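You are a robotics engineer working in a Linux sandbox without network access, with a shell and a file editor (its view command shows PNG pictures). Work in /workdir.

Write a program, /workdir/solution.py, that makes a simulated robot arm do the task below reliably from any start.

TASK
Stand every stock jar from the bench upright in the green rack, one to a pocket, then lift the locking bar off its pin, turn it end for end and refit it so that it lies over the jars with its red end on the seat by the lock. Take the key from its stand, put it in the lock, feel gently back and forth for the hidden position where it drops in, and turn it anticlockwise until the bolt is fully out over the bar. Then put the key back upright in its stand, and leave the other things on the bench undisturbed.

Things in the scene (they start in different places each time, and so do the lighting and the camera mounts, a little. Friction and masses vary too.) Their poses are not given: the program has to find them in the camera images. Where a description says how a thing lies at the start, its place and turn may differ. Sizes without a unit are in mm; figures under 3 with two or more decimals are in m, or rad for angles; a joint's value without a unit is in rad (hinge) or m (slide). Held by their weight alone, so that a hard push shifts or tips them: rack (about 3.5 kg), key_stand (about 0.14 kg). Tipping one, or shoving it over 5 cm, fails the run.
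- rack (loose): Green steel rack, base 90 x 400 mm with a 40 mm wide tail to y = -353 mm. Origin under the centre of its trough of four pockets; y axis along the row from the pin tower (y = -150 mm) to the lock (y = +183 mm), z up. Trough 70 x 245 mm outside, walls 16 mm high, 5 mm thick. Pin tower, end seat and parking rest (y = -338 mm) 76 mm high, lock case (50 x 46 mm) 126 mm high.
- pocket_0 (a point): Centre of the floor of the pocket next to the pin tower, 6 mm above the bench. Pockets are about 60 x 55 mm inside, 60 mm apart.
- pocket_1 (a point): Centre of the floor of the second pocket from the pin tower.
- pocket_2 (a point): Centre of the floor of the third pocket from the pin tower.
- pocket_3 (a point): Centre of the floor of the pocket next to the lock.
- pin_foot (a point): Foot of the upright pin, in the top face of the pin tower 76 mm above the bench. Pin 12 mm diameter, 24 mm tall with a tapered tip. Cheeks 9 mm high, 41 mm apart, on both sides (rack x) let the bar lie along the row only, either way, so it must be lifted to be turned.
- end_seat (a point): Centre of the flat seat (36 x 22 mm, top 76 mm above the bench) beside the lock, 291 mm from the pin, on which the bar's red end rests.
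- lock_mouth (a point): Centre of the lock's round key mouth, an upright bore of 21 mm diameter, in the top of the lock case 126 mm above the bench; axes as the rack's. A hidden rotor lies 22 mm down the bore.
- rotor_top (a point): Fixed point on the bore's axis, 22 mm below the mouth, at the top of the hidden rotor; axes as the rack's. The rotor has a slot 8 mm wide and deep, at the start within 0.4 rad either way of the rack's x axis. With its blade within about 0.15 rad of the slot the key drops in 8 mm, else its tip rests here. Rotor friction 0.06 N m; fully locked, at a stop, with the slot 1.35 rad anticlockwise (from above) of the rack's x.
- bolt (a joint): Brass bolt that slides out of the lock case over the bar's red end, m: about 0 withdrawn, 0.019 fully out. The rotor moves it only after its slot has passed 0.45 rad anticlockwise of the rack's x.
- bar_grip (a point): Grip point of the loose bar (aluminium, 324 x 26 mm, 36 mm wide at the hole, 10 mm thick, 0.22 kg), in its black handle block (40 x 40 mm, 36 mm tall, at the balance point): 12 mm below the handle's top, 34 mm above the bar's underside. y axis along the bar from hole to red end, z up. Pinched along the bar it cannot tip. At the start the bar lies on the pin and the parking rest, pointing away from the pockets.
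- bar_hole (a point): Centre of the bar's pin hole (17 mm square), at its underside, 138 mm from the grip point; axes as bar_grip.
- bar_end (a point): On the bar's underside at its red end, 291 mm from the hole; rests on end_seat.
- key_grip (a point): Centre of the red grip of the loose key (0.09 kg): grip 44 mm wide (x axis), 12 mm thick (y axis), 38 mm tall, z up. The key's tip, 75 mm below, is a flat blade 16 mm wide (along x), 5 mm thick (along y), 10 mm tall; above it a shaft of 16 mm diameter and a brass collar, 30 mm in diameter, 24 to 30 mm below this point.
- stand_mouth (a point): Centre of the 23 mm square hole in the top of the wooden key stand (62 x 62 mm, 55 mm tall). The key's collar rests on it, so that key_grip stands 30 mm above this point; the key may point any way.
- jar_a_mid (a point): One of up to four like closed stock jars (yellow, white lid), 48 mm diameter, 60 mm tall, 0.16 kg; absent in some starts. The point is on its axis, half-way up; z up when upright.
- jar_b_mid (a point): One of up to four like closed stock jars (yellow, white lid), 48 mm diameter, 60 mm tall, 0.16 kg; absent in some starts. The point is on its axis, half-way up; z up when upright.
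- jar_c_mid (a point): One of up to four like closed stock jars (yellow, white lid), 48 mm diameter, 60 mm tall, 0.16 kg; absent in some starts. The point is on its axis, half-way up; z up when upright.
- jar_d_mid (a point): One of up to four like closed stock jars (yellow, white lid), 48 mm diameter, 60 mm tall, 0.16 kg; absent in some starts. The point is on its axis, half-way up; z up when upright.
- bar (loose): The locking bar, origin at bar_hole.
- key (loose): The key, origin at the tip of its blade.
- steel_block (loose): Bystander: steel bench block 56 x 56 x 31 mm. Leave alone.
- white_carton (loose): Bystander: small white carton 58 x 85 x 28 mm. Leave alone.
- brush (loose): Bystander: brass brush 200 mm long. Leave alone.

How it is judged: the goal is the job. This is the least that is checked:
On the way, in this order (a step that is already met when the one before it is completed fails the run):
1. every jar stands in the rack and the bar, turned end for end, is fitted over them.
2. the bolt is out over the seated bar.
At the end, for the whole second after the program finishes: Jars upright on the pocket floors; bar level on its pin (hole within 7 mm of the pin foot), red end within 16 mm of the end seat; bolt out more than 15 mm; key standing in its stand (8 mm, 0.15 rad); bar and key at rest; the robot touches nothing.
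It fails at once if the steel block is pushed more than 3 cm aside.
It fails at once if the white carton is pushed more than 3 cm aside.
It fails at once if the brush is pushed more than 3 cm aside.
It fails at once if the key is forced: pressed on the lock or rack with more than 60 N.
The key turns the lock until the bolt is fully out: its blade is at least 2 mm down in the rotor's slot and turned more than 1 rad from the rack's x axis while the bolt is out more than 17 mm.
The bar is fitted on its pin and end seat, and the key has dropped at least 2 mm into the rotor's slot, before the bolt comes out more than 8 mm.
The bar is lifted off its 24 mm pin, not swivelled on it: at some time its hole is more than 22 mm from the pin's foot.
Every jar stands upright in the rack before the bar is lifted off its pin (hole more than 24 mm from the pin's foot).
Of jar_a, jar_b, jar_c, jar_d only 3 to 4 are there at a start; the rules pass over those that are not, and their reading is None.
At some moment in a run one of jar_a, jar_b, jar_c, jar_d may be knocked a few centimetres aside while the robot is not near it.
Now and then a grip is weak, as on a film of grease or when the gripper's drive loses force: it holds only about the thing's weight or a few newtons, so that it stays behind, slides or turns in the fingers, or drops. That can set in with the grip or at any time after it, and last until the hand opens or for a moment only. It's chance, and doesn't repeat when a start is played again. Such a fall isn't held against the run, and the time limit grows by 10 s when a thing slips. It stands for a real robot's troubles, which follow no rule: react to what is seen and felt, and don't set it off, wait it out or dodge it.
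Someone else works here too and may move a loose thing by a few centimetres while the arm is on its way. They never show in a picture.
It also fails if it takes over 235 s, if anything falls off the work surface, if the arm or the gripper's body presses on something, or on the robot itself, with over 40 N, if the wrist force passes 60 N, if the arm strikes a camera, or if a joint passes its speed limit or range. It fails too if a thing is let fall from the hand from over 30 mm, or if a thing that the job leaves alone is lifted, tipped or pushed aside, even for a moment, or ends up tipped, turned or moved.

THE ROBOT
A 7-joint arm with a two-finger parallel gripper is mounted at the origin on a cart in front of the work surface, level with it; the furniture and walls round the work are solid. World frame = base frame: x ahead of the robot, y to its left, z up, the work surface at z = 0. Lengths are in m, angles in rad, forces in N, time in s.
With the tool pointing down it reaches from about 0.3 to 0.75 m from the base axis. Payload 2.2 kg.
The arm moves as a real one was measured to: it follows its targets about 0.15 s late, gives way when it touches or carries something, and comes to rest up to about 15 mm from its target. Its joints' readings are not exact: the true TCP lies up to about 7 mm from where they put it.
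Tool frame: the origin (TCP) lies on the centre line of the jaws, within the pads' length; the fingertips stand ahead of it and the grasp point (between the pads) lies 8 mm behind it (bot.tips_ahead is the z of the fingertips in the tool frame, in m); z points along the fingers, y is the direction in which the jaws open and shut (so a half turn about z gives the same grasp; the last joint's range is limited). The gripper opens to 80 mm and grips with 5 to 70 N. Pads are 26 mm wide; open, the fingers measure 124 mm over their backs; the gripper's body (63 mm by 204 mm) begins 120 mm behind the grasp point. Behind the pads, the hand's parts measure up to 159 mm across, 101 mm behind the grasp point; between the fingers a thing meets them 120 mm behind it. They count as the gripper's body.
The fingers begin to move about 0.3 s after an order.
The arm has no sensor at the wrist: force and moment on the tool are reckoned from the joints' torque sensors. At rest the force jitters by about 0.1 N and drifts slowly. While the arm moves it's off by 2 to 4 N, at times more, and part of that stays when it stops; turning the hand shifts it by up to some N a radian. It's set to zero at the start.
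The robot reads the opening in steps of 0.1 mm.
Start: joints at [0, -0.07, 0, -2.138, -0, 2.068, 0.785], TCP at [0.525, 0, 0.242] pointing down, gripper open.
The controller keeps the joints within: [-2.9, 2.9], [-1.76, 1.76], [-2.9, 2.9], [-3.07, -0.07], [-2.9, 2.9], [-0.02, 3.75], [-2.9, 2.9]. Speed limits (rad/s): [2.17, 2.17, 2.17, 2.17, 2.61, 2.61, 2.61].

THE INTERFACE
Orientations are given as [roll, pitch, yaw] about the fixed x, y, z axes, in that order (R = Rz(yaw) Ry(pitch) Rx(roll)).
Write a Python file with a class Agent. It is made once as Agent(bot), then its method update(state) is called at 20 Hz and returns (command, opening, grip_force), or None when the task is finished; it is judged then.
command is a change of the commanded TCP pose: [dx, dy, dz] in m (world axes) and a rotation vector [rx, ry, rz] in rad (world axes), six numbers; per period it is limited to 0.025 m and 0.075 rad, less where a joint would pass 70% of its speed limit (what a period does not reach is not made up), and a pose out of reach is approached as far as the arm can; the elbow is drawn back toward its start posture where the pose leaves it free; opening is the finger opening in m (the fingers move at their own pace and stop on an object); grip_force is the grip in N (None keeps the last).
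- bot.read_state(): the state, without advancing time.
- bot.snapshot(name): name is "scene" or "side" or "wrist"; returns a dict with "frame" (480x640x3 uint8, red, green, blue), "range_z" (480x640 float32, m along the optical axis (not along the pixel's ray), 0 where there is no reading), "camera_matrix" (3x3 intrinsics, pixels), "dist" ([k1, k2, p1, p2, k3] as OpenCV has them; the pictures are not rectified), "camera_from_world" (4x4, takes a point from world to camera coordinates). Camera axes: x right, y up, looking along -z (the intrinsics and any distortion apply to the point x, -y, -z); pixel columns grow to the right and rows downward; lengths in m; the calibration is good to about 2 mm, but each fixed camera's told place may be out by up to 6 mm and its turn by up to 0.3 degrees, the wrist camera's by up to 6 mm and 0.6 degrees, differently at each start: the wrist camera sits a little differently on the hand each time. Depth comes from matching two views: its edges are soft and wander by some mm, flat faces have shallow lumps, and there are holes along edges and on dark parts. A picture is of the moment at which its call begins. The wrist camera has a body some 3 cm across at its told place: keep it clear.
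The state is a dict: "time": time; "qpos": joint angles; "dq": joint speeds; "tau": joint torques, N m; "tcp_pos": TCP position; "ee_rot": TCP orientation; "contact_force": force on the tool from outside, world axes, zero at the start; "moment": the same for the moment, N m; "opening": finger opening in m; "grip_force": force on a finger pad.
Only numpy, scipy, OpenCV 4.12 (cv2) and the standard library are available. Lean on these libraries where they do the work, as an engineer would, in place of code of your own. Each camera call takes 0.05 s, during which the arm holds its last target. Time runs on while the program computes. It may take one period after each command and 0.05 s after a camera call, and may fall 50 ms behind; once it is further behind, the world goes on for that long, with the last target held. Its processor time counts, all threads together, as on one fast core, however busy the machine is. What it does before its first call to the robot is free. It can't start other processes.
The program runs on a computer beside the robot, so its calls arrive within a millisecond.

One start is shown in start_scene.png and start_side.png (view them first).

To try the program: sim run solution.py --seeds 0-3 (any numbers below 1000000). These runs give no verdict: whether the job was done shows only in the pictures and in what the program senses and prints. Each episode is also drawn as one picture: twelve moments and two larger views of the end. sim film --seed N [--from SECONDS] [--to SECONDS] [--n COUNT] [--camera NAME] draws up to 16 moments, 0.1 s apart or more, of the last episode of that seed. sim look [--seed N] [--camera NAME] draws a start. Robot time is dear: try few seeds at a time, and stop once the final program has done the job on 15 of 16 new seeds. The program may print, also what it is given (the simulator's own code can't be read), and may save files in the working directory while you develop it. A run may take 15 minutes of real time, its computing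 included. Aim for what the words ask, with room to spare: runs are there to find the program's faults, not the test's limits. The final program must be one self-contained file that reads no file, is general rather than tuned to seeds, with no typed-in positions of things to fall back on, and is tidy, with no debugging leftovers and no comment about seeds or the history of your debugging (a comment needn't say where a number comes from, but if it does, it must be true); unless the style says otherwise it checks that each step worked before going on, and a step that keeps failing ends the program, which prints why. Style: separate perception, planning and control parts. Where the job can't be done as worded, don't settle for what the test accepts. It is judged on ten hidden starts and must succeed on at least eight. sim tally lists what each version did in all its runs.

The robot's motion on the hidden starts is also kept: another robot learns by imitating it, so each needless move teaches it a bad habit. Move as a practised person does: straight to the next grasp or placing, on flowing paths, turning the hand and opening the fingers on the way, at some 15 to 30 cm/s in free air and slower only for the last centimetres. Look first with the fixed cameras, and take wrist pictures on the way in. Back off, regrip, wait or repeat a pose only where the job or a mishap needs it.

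View /workdir/start_scene.png

View /workdir/start_side.png

```bash
cd /workdir; ls -la; sim --help; sim run --help; sim film --help; sim look --help; nproc; python3 --version; python3 -c "import numpy, scipy, cv2; print(numpy.__version__, scipy.__version__, cv2.__version__)"; pip list 2>/dev/null
```

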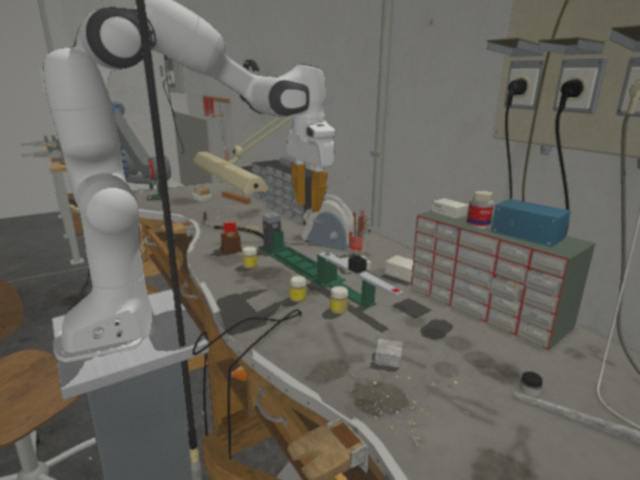

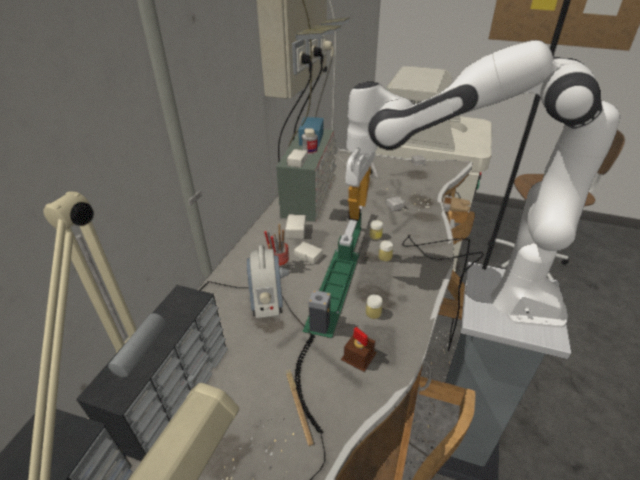

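```text
total 860
drwxr-xr-x  3 agent agent   4096 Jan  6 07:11 .
drwxr-xr-x 23 root  root    4096 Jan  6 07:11 ..
drwxr-xr-x  2 agent agent   4096 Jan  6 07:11 pics
-rw-r--r--  1 agent agent 407710 Jan  1  1970 start_scene.png
-rw-r--r--  1 agent agent 458296 Jan  1  1970 start_side.png
usage: sim [-h] {run,look,film,tally} ...

positional arguments:
  {run,look,film,tally}

options:
  -h, --help            show this help message and exit
usage: sim run [-h] [--seeds SEEDS] [--film] program

positional arguments:
  program

options:
  -h, --help     show this help message and exit
  --seeds SEEDS
  --film
usage: sim film [-h] [--seed SEED] [--from START] [--to STOP] [--n N]
                [--camera CAMERA]

options:
  -h, --help       show this help message and exit
  --seed SEED
  --from START
  --to STOP
  --n N
  --camera CAMERA
usage: sim look [-h] [--seed SEED] [--camera CAMERA]

options:
  -h, --help       show this help message and exit
  --seed SEED
  --camera CAMERA
4
Python 3.13.15
2.3.5 1.16.1 4.12.0
```

```bash
cd /workdir; mkdir -p data dev; cat > dev/grab.py <<'E'
import numpy as np, pickle, os, time
class Agent:
    def __init__(s, bot):
        s.bot=bot
        d={'state':bot.read_state(),'tips':bot.tips_ahead}
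        for n in ('scene','side','wrist'): d[n]=bot.snapshot(n)
        k=len([f for f in os.listdir('/workdir/data') if f.startswith('start')])
        pickle.dump(d,open('/workdir/data/start_%d_%d.pkl'%(k,int(d['scene']['frame'].sum()%10000)),'wb'))
        print(k,d['state'],d['tips'],[a for a in dir(bot) if a[0]!='_'])
        for n in ('scene','side','wrist'): print(n,d[n]['camera_matrix'],d[n]['dist'],d[n]['camera_from_world'])
    def update(s,st): return None
E
time sim run dev/grab.py --seeds 0; ls data pics; sim tally
```

```text
seed 0: ran (1.45 s)
  peaks (forces smoothed over 0.04 s; joint_speed as a share of its limit): {'wrist_N': 0.03, 'joint_speed': 0.0}
  printed:
    0 {'time': 0.0, 'qpos': array([-8.86039760e-06, -6.81292782e-02,  1.68366972e-05, -2.13905620e+00,
           -3.66255459e-07,  2.06805212e+00,  7.85016254e-01]), 'dq': array([-1.26213077e-03, -7.19748420e-04, -9.58169583e-04, -1.30032901e-04,
            7.35597075e-04,  2.12124815e-03,  7.84661584e-05]), 'tau': array([ -0.04693745, -28.4841117 ,  -0.04907378,  23.25298912,
             0.56234956,   2.5488466 ,  -0.04059683]), 'tcp_pos': array([5.24459587e-01, 3.97522120e-06, 2.40583471e-01]), 'ee_rot': array([ 3.14159114e+00,  2.87480105e-03, -8.14541466e-06]), 'contact_force': array([0., 0., 0.]), 'moment': array([-0.00289391, -0.00187189, -0.0043529 ]), 'grip_force': 0.0, 'opening': 0.080504} 0.011 ['PlanningError', 'read_state', 'snapshot', 'tips_ahead']
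    scene [[432.39837136   0.         326.25978896]
     [  0.         432.39837136 234.89454197]
     [  0.           0.           1.        ]] [0.02466451 0.         0.         0.         0.        ] [[ 0.83526243 -0.54902285 -0.03017593 -0.48090107]
     [ 0.22308547  0.28821119  0.93121812 -0.22868576]
     [-0.50256298 -0.78454332  0.363211   -1.0927261 ]
     [ 0.          0.          0.          1.        ]]
    side [[399.11690843   0.         326.17608413]
     [  0.         399.11690843 239.8644618 ]
     [  0.           0.           1.        ]] [-0.03170721  0.          0.          0.          0.        ] [[-0.95425273 -0.29878287 -0.01142456  0.57009846]
     [ 0.16791717 -0.56712561  0.80633266 -0.17089345]
     [-0.24739755  0.76752676  0.59135194 -1.25283631]
     [ 0.          0.          0.          1.        ]]
    wrist [[425.81713176   0.         322.28493643]
     [  0.         425.81713176 234.03107127]
     [  0.           0.           1.        ]] [-0.07808435  0.          0.          0.          0.        ] [[ 1.42251644e-05 -9.99999909e-01 -4.25417234e-04  9.67157181e-04]
     [ 9.65935900e-01  1.23830682e-04 -2.58781416e-01 -4.73659667e-01]
     [ 2.58781445e-01 -4.07244571e-04  9.65935815e-01 -5.56009516e-01]
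     [ 0.00000000e+00  0.00000000e+00  0.00000000e+00  1.00000000e+00]]
1 run
data:
start_0_5665.pkl

pics:
version 1, dev/grab.py: 1 runs, on seeds 0; peak wrist force 0 N, highest fall 0 mm, largest shift of a thing to be left alone 0 mm
The program as it stands hasn't run.

real	0m6.810s
user	0m0.033s
sys	0m0.004s
```

```bash
cd /workdir; sed -i '/print/d' dev/grab.py; sed -i "s|'/workdir/data/start_%d_%d.pkl'%(k,int(d\['scene'\]\['frame'\].sum()%10000))|'/workdir/data/start_%d.pkl'%k|" dev/grab.py; mv data/start_0* data/start_0.pkl; for s in 1 2 3 4 5 6 7; do sim run dev/grab.py --seeds $s; done; ls data pics
cat > dev/show.py <<'E'
import pickle,cv2,numpy as np
for n in ('scene','side','wrist'):
    ims=[]
    for k in range(8):
        d=pickle.load(open(f'data/start_{k}.pkl','rb'))[n]
        f=d['frame'][:,:,::-1]
        if n=='scene': f=cv2.resize(f[170:410,180:500],(640,480),interpolation=cv2.INTER_CUBIC)
        if n=='side': f=cv2.resize(f[160:400,180:500],(640,480),interpolation=cv2.INTER_CUBIC)
        ims.append(f)
        T=np.linalg.inv(d['camera_from_world']); print(n,k,T[:3,3].round(3))
    cv2.imwrite(f'pics/all_{n}.png',np.vstack([np.hstack(ims[i:i+3]+[ims[0]*0]*(3-len(ims[i:i+3]))) for i in (0,3,6)]))
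E
python3 dev/show.py
```

View /workdir/pics/all_scene.png

View /workdir/pics/all_side.png

View /workdir/pics/all_wrist.png

```text
seed 1: ran (1.45 s)
  peaks (forces smoothed over 0.04 s; joint_speed as a share of its limit): {'wrist_N': 0.03, 'joint_speed': 0.0}
1 run
seed 2: ran (1.45 s)
  peaks (forces smoothed over 0.04 s; joint_speed as a share of its limit): {'wrist_N': 0.03, 'joint_speed': 0.0}
1 run
seed 3: ran (1.45 s)
  peaks (forces smoothed over 0.04 s; joint_speed as a share of its limit): {'wrist_N': 0.03, 'joint_speed': 0.0}
1 run
seed 4: ran (1.45 s)
  peaks (forces smoothed over 0.04 s; joint_speed as a share of its limit): {'wrist_N': 0.03, 'joint_speed': 0.0}
1 run
seed 5: ran (1.45 s)
  peaks (forces smoothed over 0.04 s; joint_speed as a share of its limit): {'wrist_N': 0.03, 'joint_speed': 0.0}
1 run
seed 6: ran (1.45 s)
  peaks (forces smoothed over 0.04 s; joint_speed as a share of its limit): {'wrist_N': 0.03, 'joint_speed': 0.0}
1 run
seed 7: ran (1.45 s)
  peaks (forces smoothed over 0.04 s; joint_speed as a share of its limit): {'wrist_N': 0.03, 'joint_speed': 0.0}
1 run
data:
start_0.pkl
start_1.pkl
start_2.pkl
start_3.pkl
start_4.pkl
start_5.pkl
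start_6.pkl
start_7.pkl

pics:
scene 0 [-0.096 -1.055  0.595]
scene 1 [-0.08  -1.037  0.598]
scene 2 [-0.101 -1.056  0.604]
scene 3 [-0.092 -1.044  0.608]
scene 4 [-0.085 -1.033  0.62 ]
scene 5 [-0.09  -1.028  0.597]
scene 6 [-0.079 -1.028  0.621]
scene 7 [-0.11  -1.049  0.592]
side 0 [0.263 1.035 0.885]
side 1 [0.28  1.04  0.908]
side 2 [0.285 1.035 0.903]
side 3 [0.262 1.032 0.9  ]
side 4 [0.269 1.041 0.909]
side 5 [0.291 1.03  0.894]
side 6 [0.266 1.03  0.909]
side 7 [0.265 1.016 0.879]
wrist 0 [0.601 0.001 0.414]
wrist 1 [0.601 0.001 0.414]
wrist 2 [0.601 0.001 0.414]
wrist 3 [0.601 0.001 0.414]
wrist 4 [0.601 0.001 0.414]
wrist 5 [0.601 0.001 0.414]
wrist 6 [0.601 0.001 0.414]
wrist 7 [0.601 0.001 0.414]
```

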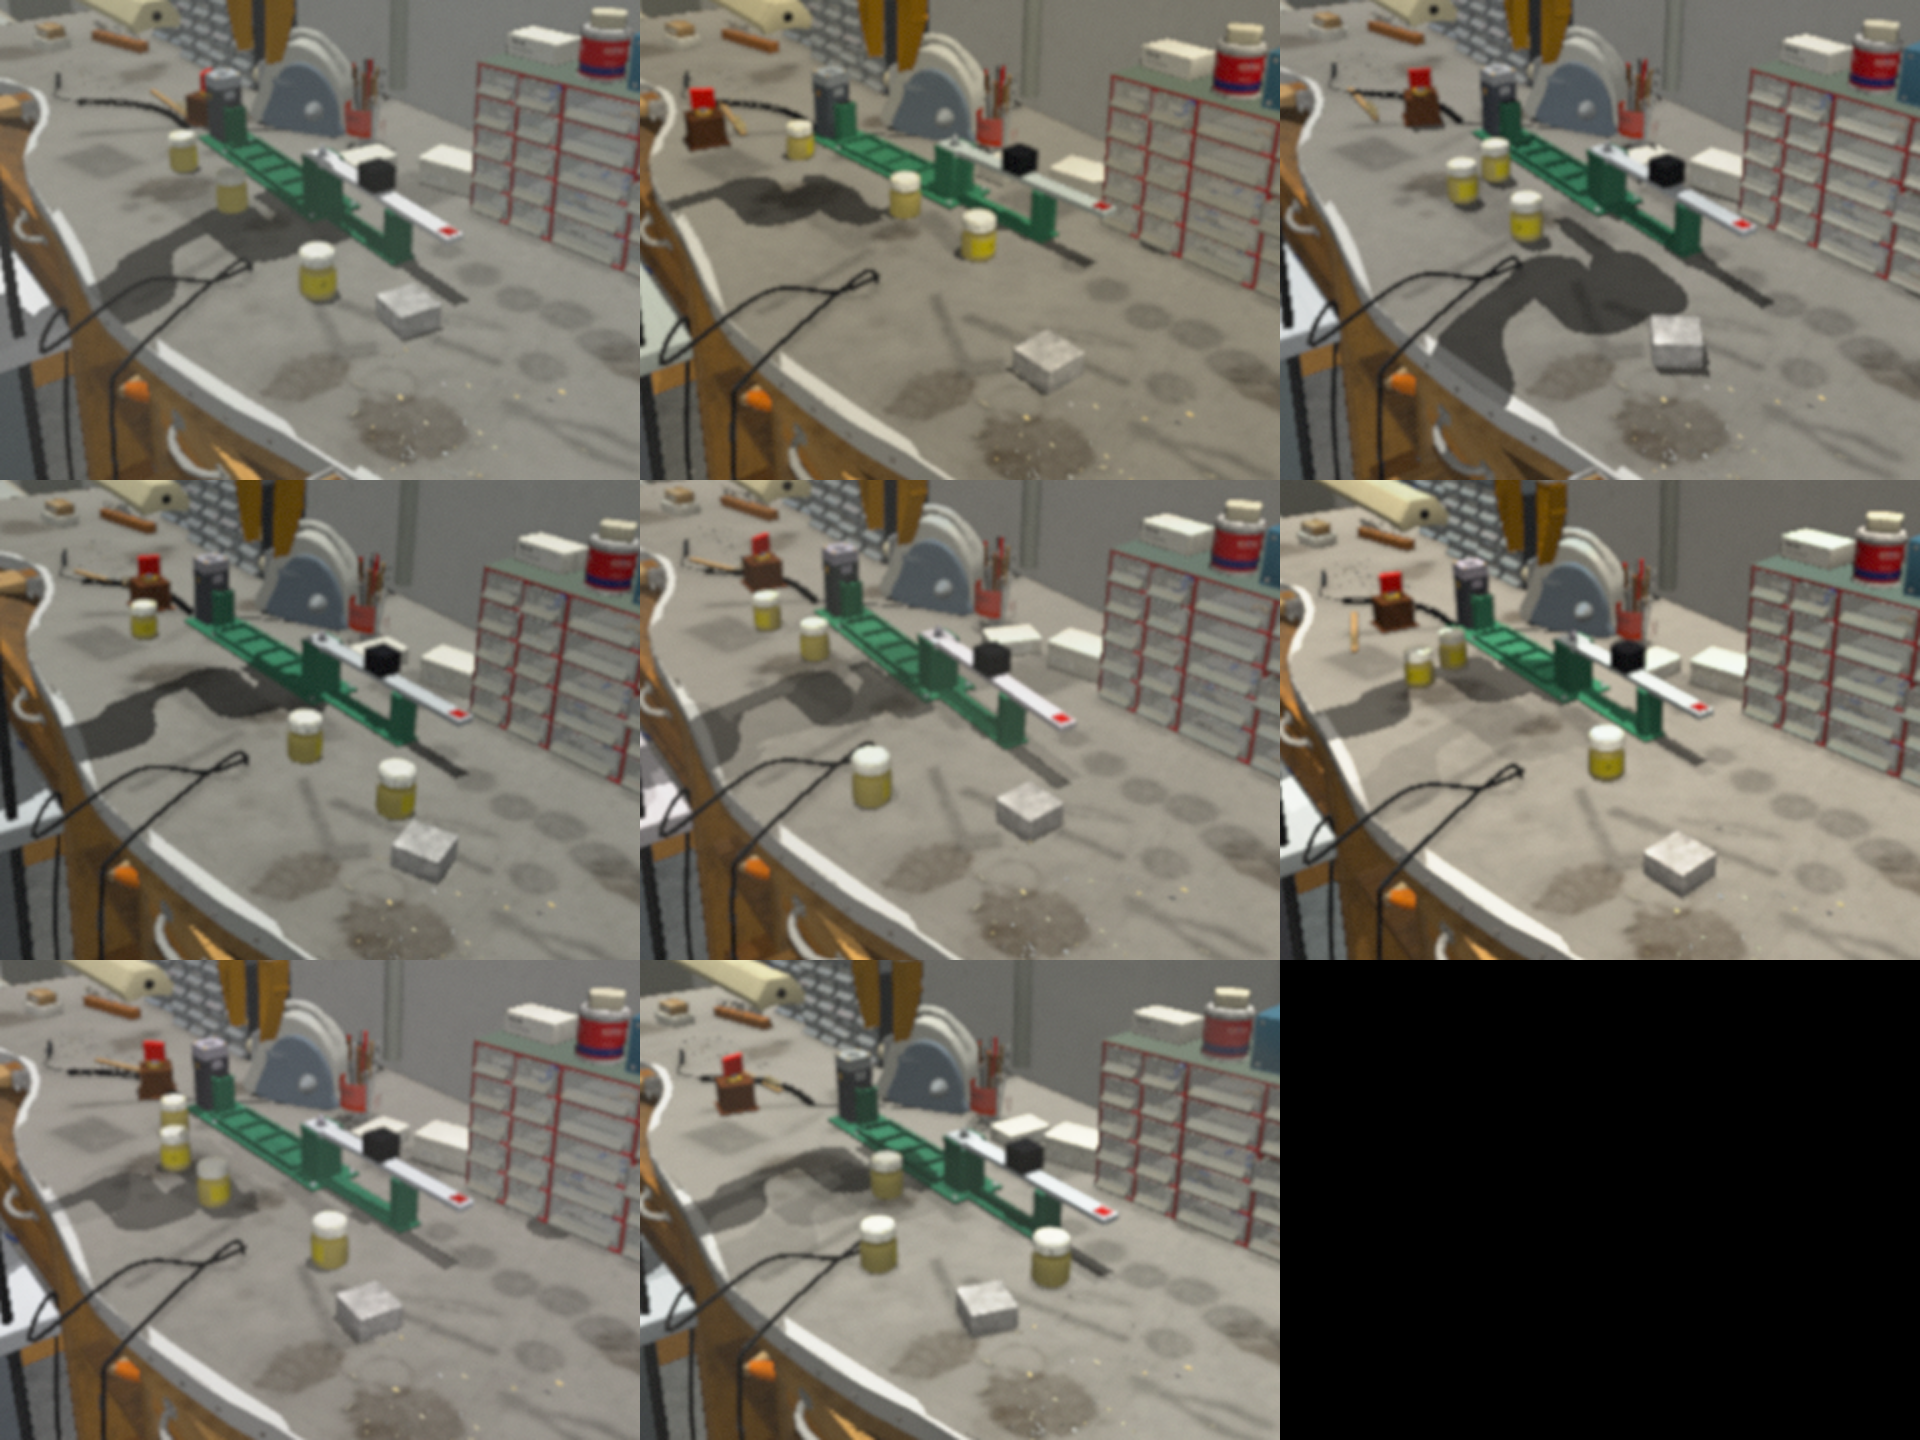

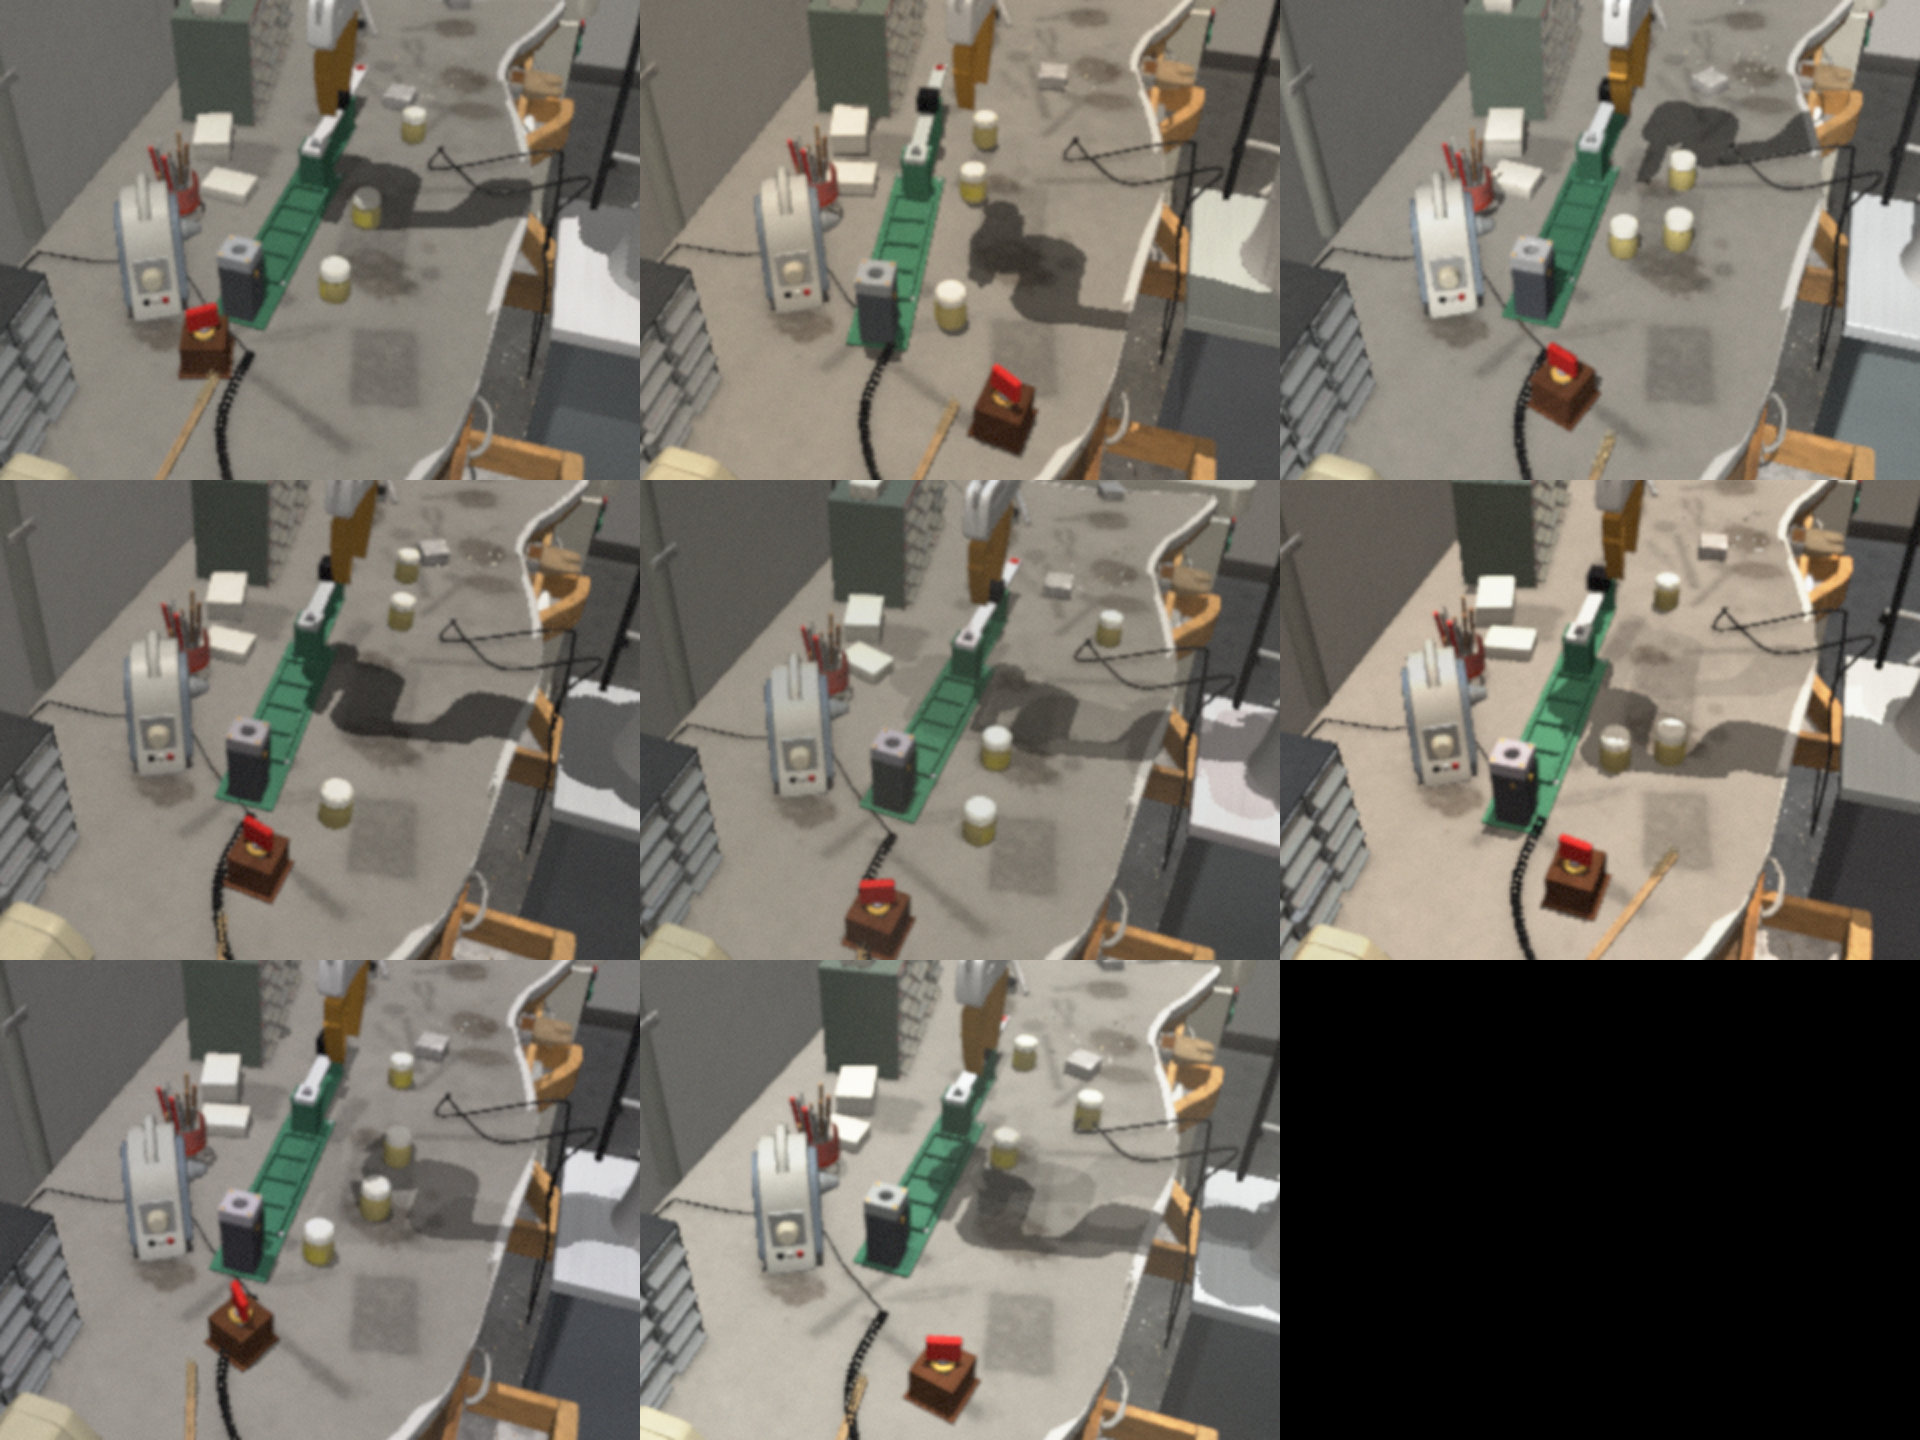

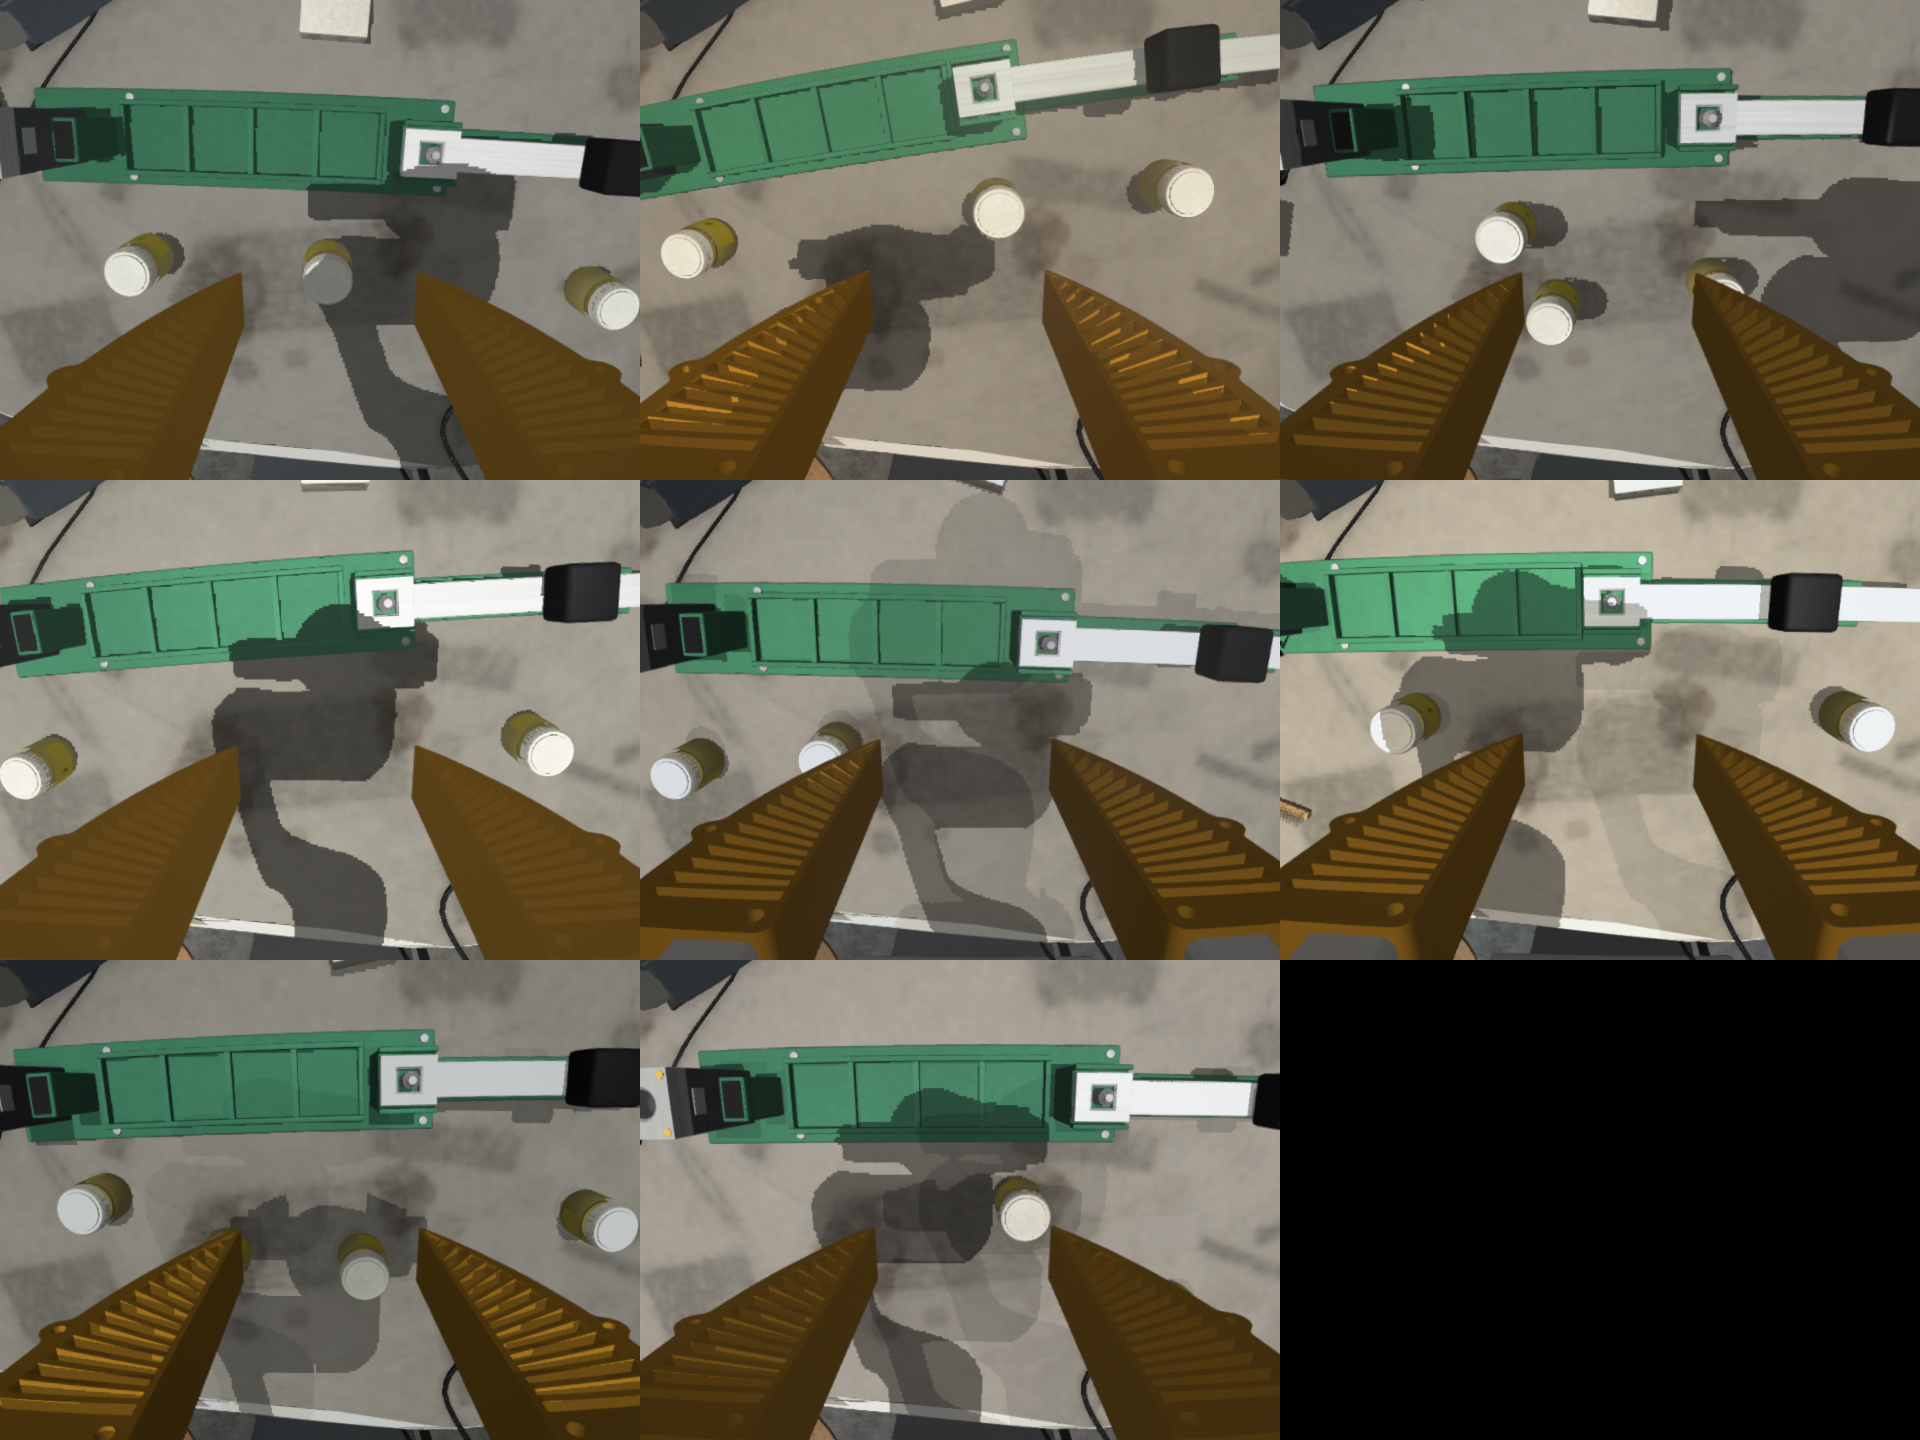

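```bash
cd /workdir; cat > dev/util.py <<'E'
import pickle,cv2,numpy as np
def rays(d):
    u,v=np.meshgrid(np.arange(640.),np.arange(480.))
    p=cv2.undistortPoints(np.stack([u,v],-1).reshape(-1,1,2),d['camera_matrix'],np.array(d['dist'])).reshape(480,640,2)
    return np.dstack([p[...,0],-p[...,1],-np.ones((480,640))])
def cloud(d):
    T=np.linalg.inv(d['camera_from_world'])
    P=rays(d)*d['range_z'][...,None]
    return P@T[:3,:3].T+T[:3,3], d['range_z']>0
def top(d,x0=.1,x1=1.0,y0=-.7,y1=.7,res=.002,zmax=.5):
    P,ok=cloud(d); ok&=(P[...,2]<zmax)&(P[...,2]>-.05)
    p=P[ok]; c=d['frame'][ok]; o=np.argsort(p[:,2]); p=p[o]; c=c[o]
    H,W=int((x1-x0)/res),int((y1-y0)/res)
    r=((x1-p[:,0])/res).astype(int); q=((y1-p[:,1])/res).astype(int)
    m=(r>=0)&(r<H)&(q>=0)&(q<W)
    im=np.zeros((H,W,3),np.uint8); h=np.full((H,W),-1.)
    im[r[m],q[m]]=c[m][:,::-1]; h[r[m],q[m]]=p[m,2]
    return im,h
def cm(h,a,b):
    im=cv2.applyColorMap(np.clip((h-a)/(b-a)*255,0,255).astype(np.uint8),cv2.COLORMAP_TURBO); im[h==-1]=0; return im
E
cat > dev/s2.py <<'E'
from util import *
D=pickle.load(open('data/start_0.pkl','rb'))
rows=[]
for n in ('scene','side','wrist'):
    d=D[n]; P,ok=cloud(d); h=P[...,2].copy(); h[~ok]=-1
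    im,hh=top(d,res=.003,y0=-.72,y1=.72,x0=0,x1=1.08)
    rows.append(np.hstack([cm(h,-.02,.15),cv2.resize(im,(640,480),interpolation=0),cv2.resize(cm(hh,-.02,.4),(640,480),interpolation=0)]))
cv2.imwrite('pics/a.png',np.vstack(rows))
for k in range(8):
  D=pickle.load(open(f'data/start_{k}.pkl','rb'))
  for n in ('scene','side','wrist'):
    P,ok=cloud(D[n]); m=ok&(abs(P[...,2])<.012)&(P[...,0]>.3)&(P[...,0]<.7)&(abs(P[...,1])<.4)
    p=P[m]; A=np.c_[p[:,0]-.5,p[:,1],np.ones(len(p))]; w=np.ones(len(p),bool)
    for i in range(5):
        c=np.linalg.lstsq(A[w],p[w,2],rcond=None)[0]; r=p[:,2]-A@c; w=abs(r)<2.5*r[w].std()
    print(k,n,(c*1000).round(1),round(r[w].std()*1000,2),D[n]['camera_matrix'][[0,0,1],[0,2,2]].round(1),D[n]['dist'][0])
E
python3 dev/s2.py
```

View /workdir/pics/a.png

```text
0 scene [ 4.4 10.4  5.3] 2.18 [432.4 326.3 234.9] 0.024664509299824788
0 side [ 2.8  0.9 -6. ] 2.66 [399.1 326.2 239.9] -0.0317072115027509
0 wrist [-1.8 -7.4  1.7] 0.82 [425.8 322.3 234. ] -0.07808434873823282
1 scene [1.6 6.1 2.1] 1.9 [432.4 326.3 234.9] 0.024664509299824788
1 side [ 6.7 -3.2  2.9] 2.98 [399.1 326.2 239.9] -0.0317072115027509
1 wrist [ -0.8 -12.5   0.9] 0.91 [425.8 322.3 234. ] -0.07808434873823282
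2 scene [5.  8.8 3.9] 2.29 [432.4 326.3 234.9] 0.024664509299824788
2 side [ 7.1  2.  -6.2] 2.58 [399.1 326.2 239.9] -0.0317072115027509
2 wrist [  1.4 -20.   -0.6] 0.87 [425.8 322.3 234. ] -0.07808434873823282
3 scene [ 8.   3.6 -1.4] 2.32 [432.4 326.3 234.9] 0.024664509299824788
3 side [ 2.5 -4.9  7.5] 2.28 [399.1 326.2 239.9] -0.0317072115027509
3 wrist [ -2.5 -11.1   3.1] 0.81 [425.8 322.3 234. ] -0.07808434873823282
4 scene [-0.4  2.8  4.2] 2.28 [432.4 326.3 234.9] 0.024664509299824788
4 side [ 6.4  0.6 -5.3] 2.7 [399.1 326.2 239.9] -0.0317072115027509
4 wrist [ -2.6 -13.3  -3.4] 0.85 [425.8 322.3 234. ] -0.07808434873823282
5 scene [ 5.6  2.9 -1. ] 2.2 [432.4 326.3 234.9] 0.024664509299824788
5 side [6.7 1.3 0.9] 2.78 [399.1 326.2 239.9] -0.0317072115027509
5 wrist [  1.7 -15.6  -2.5] 0.9 [425.8 322.3 234. ] -0.07808434873823282
6 scene [5.3 5.1 5.7] 2.09 [432.4 326.3 234.9] 0.024664509299824788
6 side [ 7.  -2.2  3.8] 2.76 [399.1 326.2 239.9] -0.0317072115027509
6 wrist [ -2.8 -12.4   4.7] 0.81 [425.8 322.3 234. ] -0.07808434873823282
7 scene [ 5.1  5.  -2. ] 2.24 [432.4 326.3 234.9] 0.024664509299824788
7 side [ 6.3 -3.4  4.1] 2.54 [399.1 326.2 239.9] -0.0317072115027509
7 wrist [ -5.7 -17.8   2.6] 0.81 [425.8 322.3 234. ] -0.07808434873823282
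```

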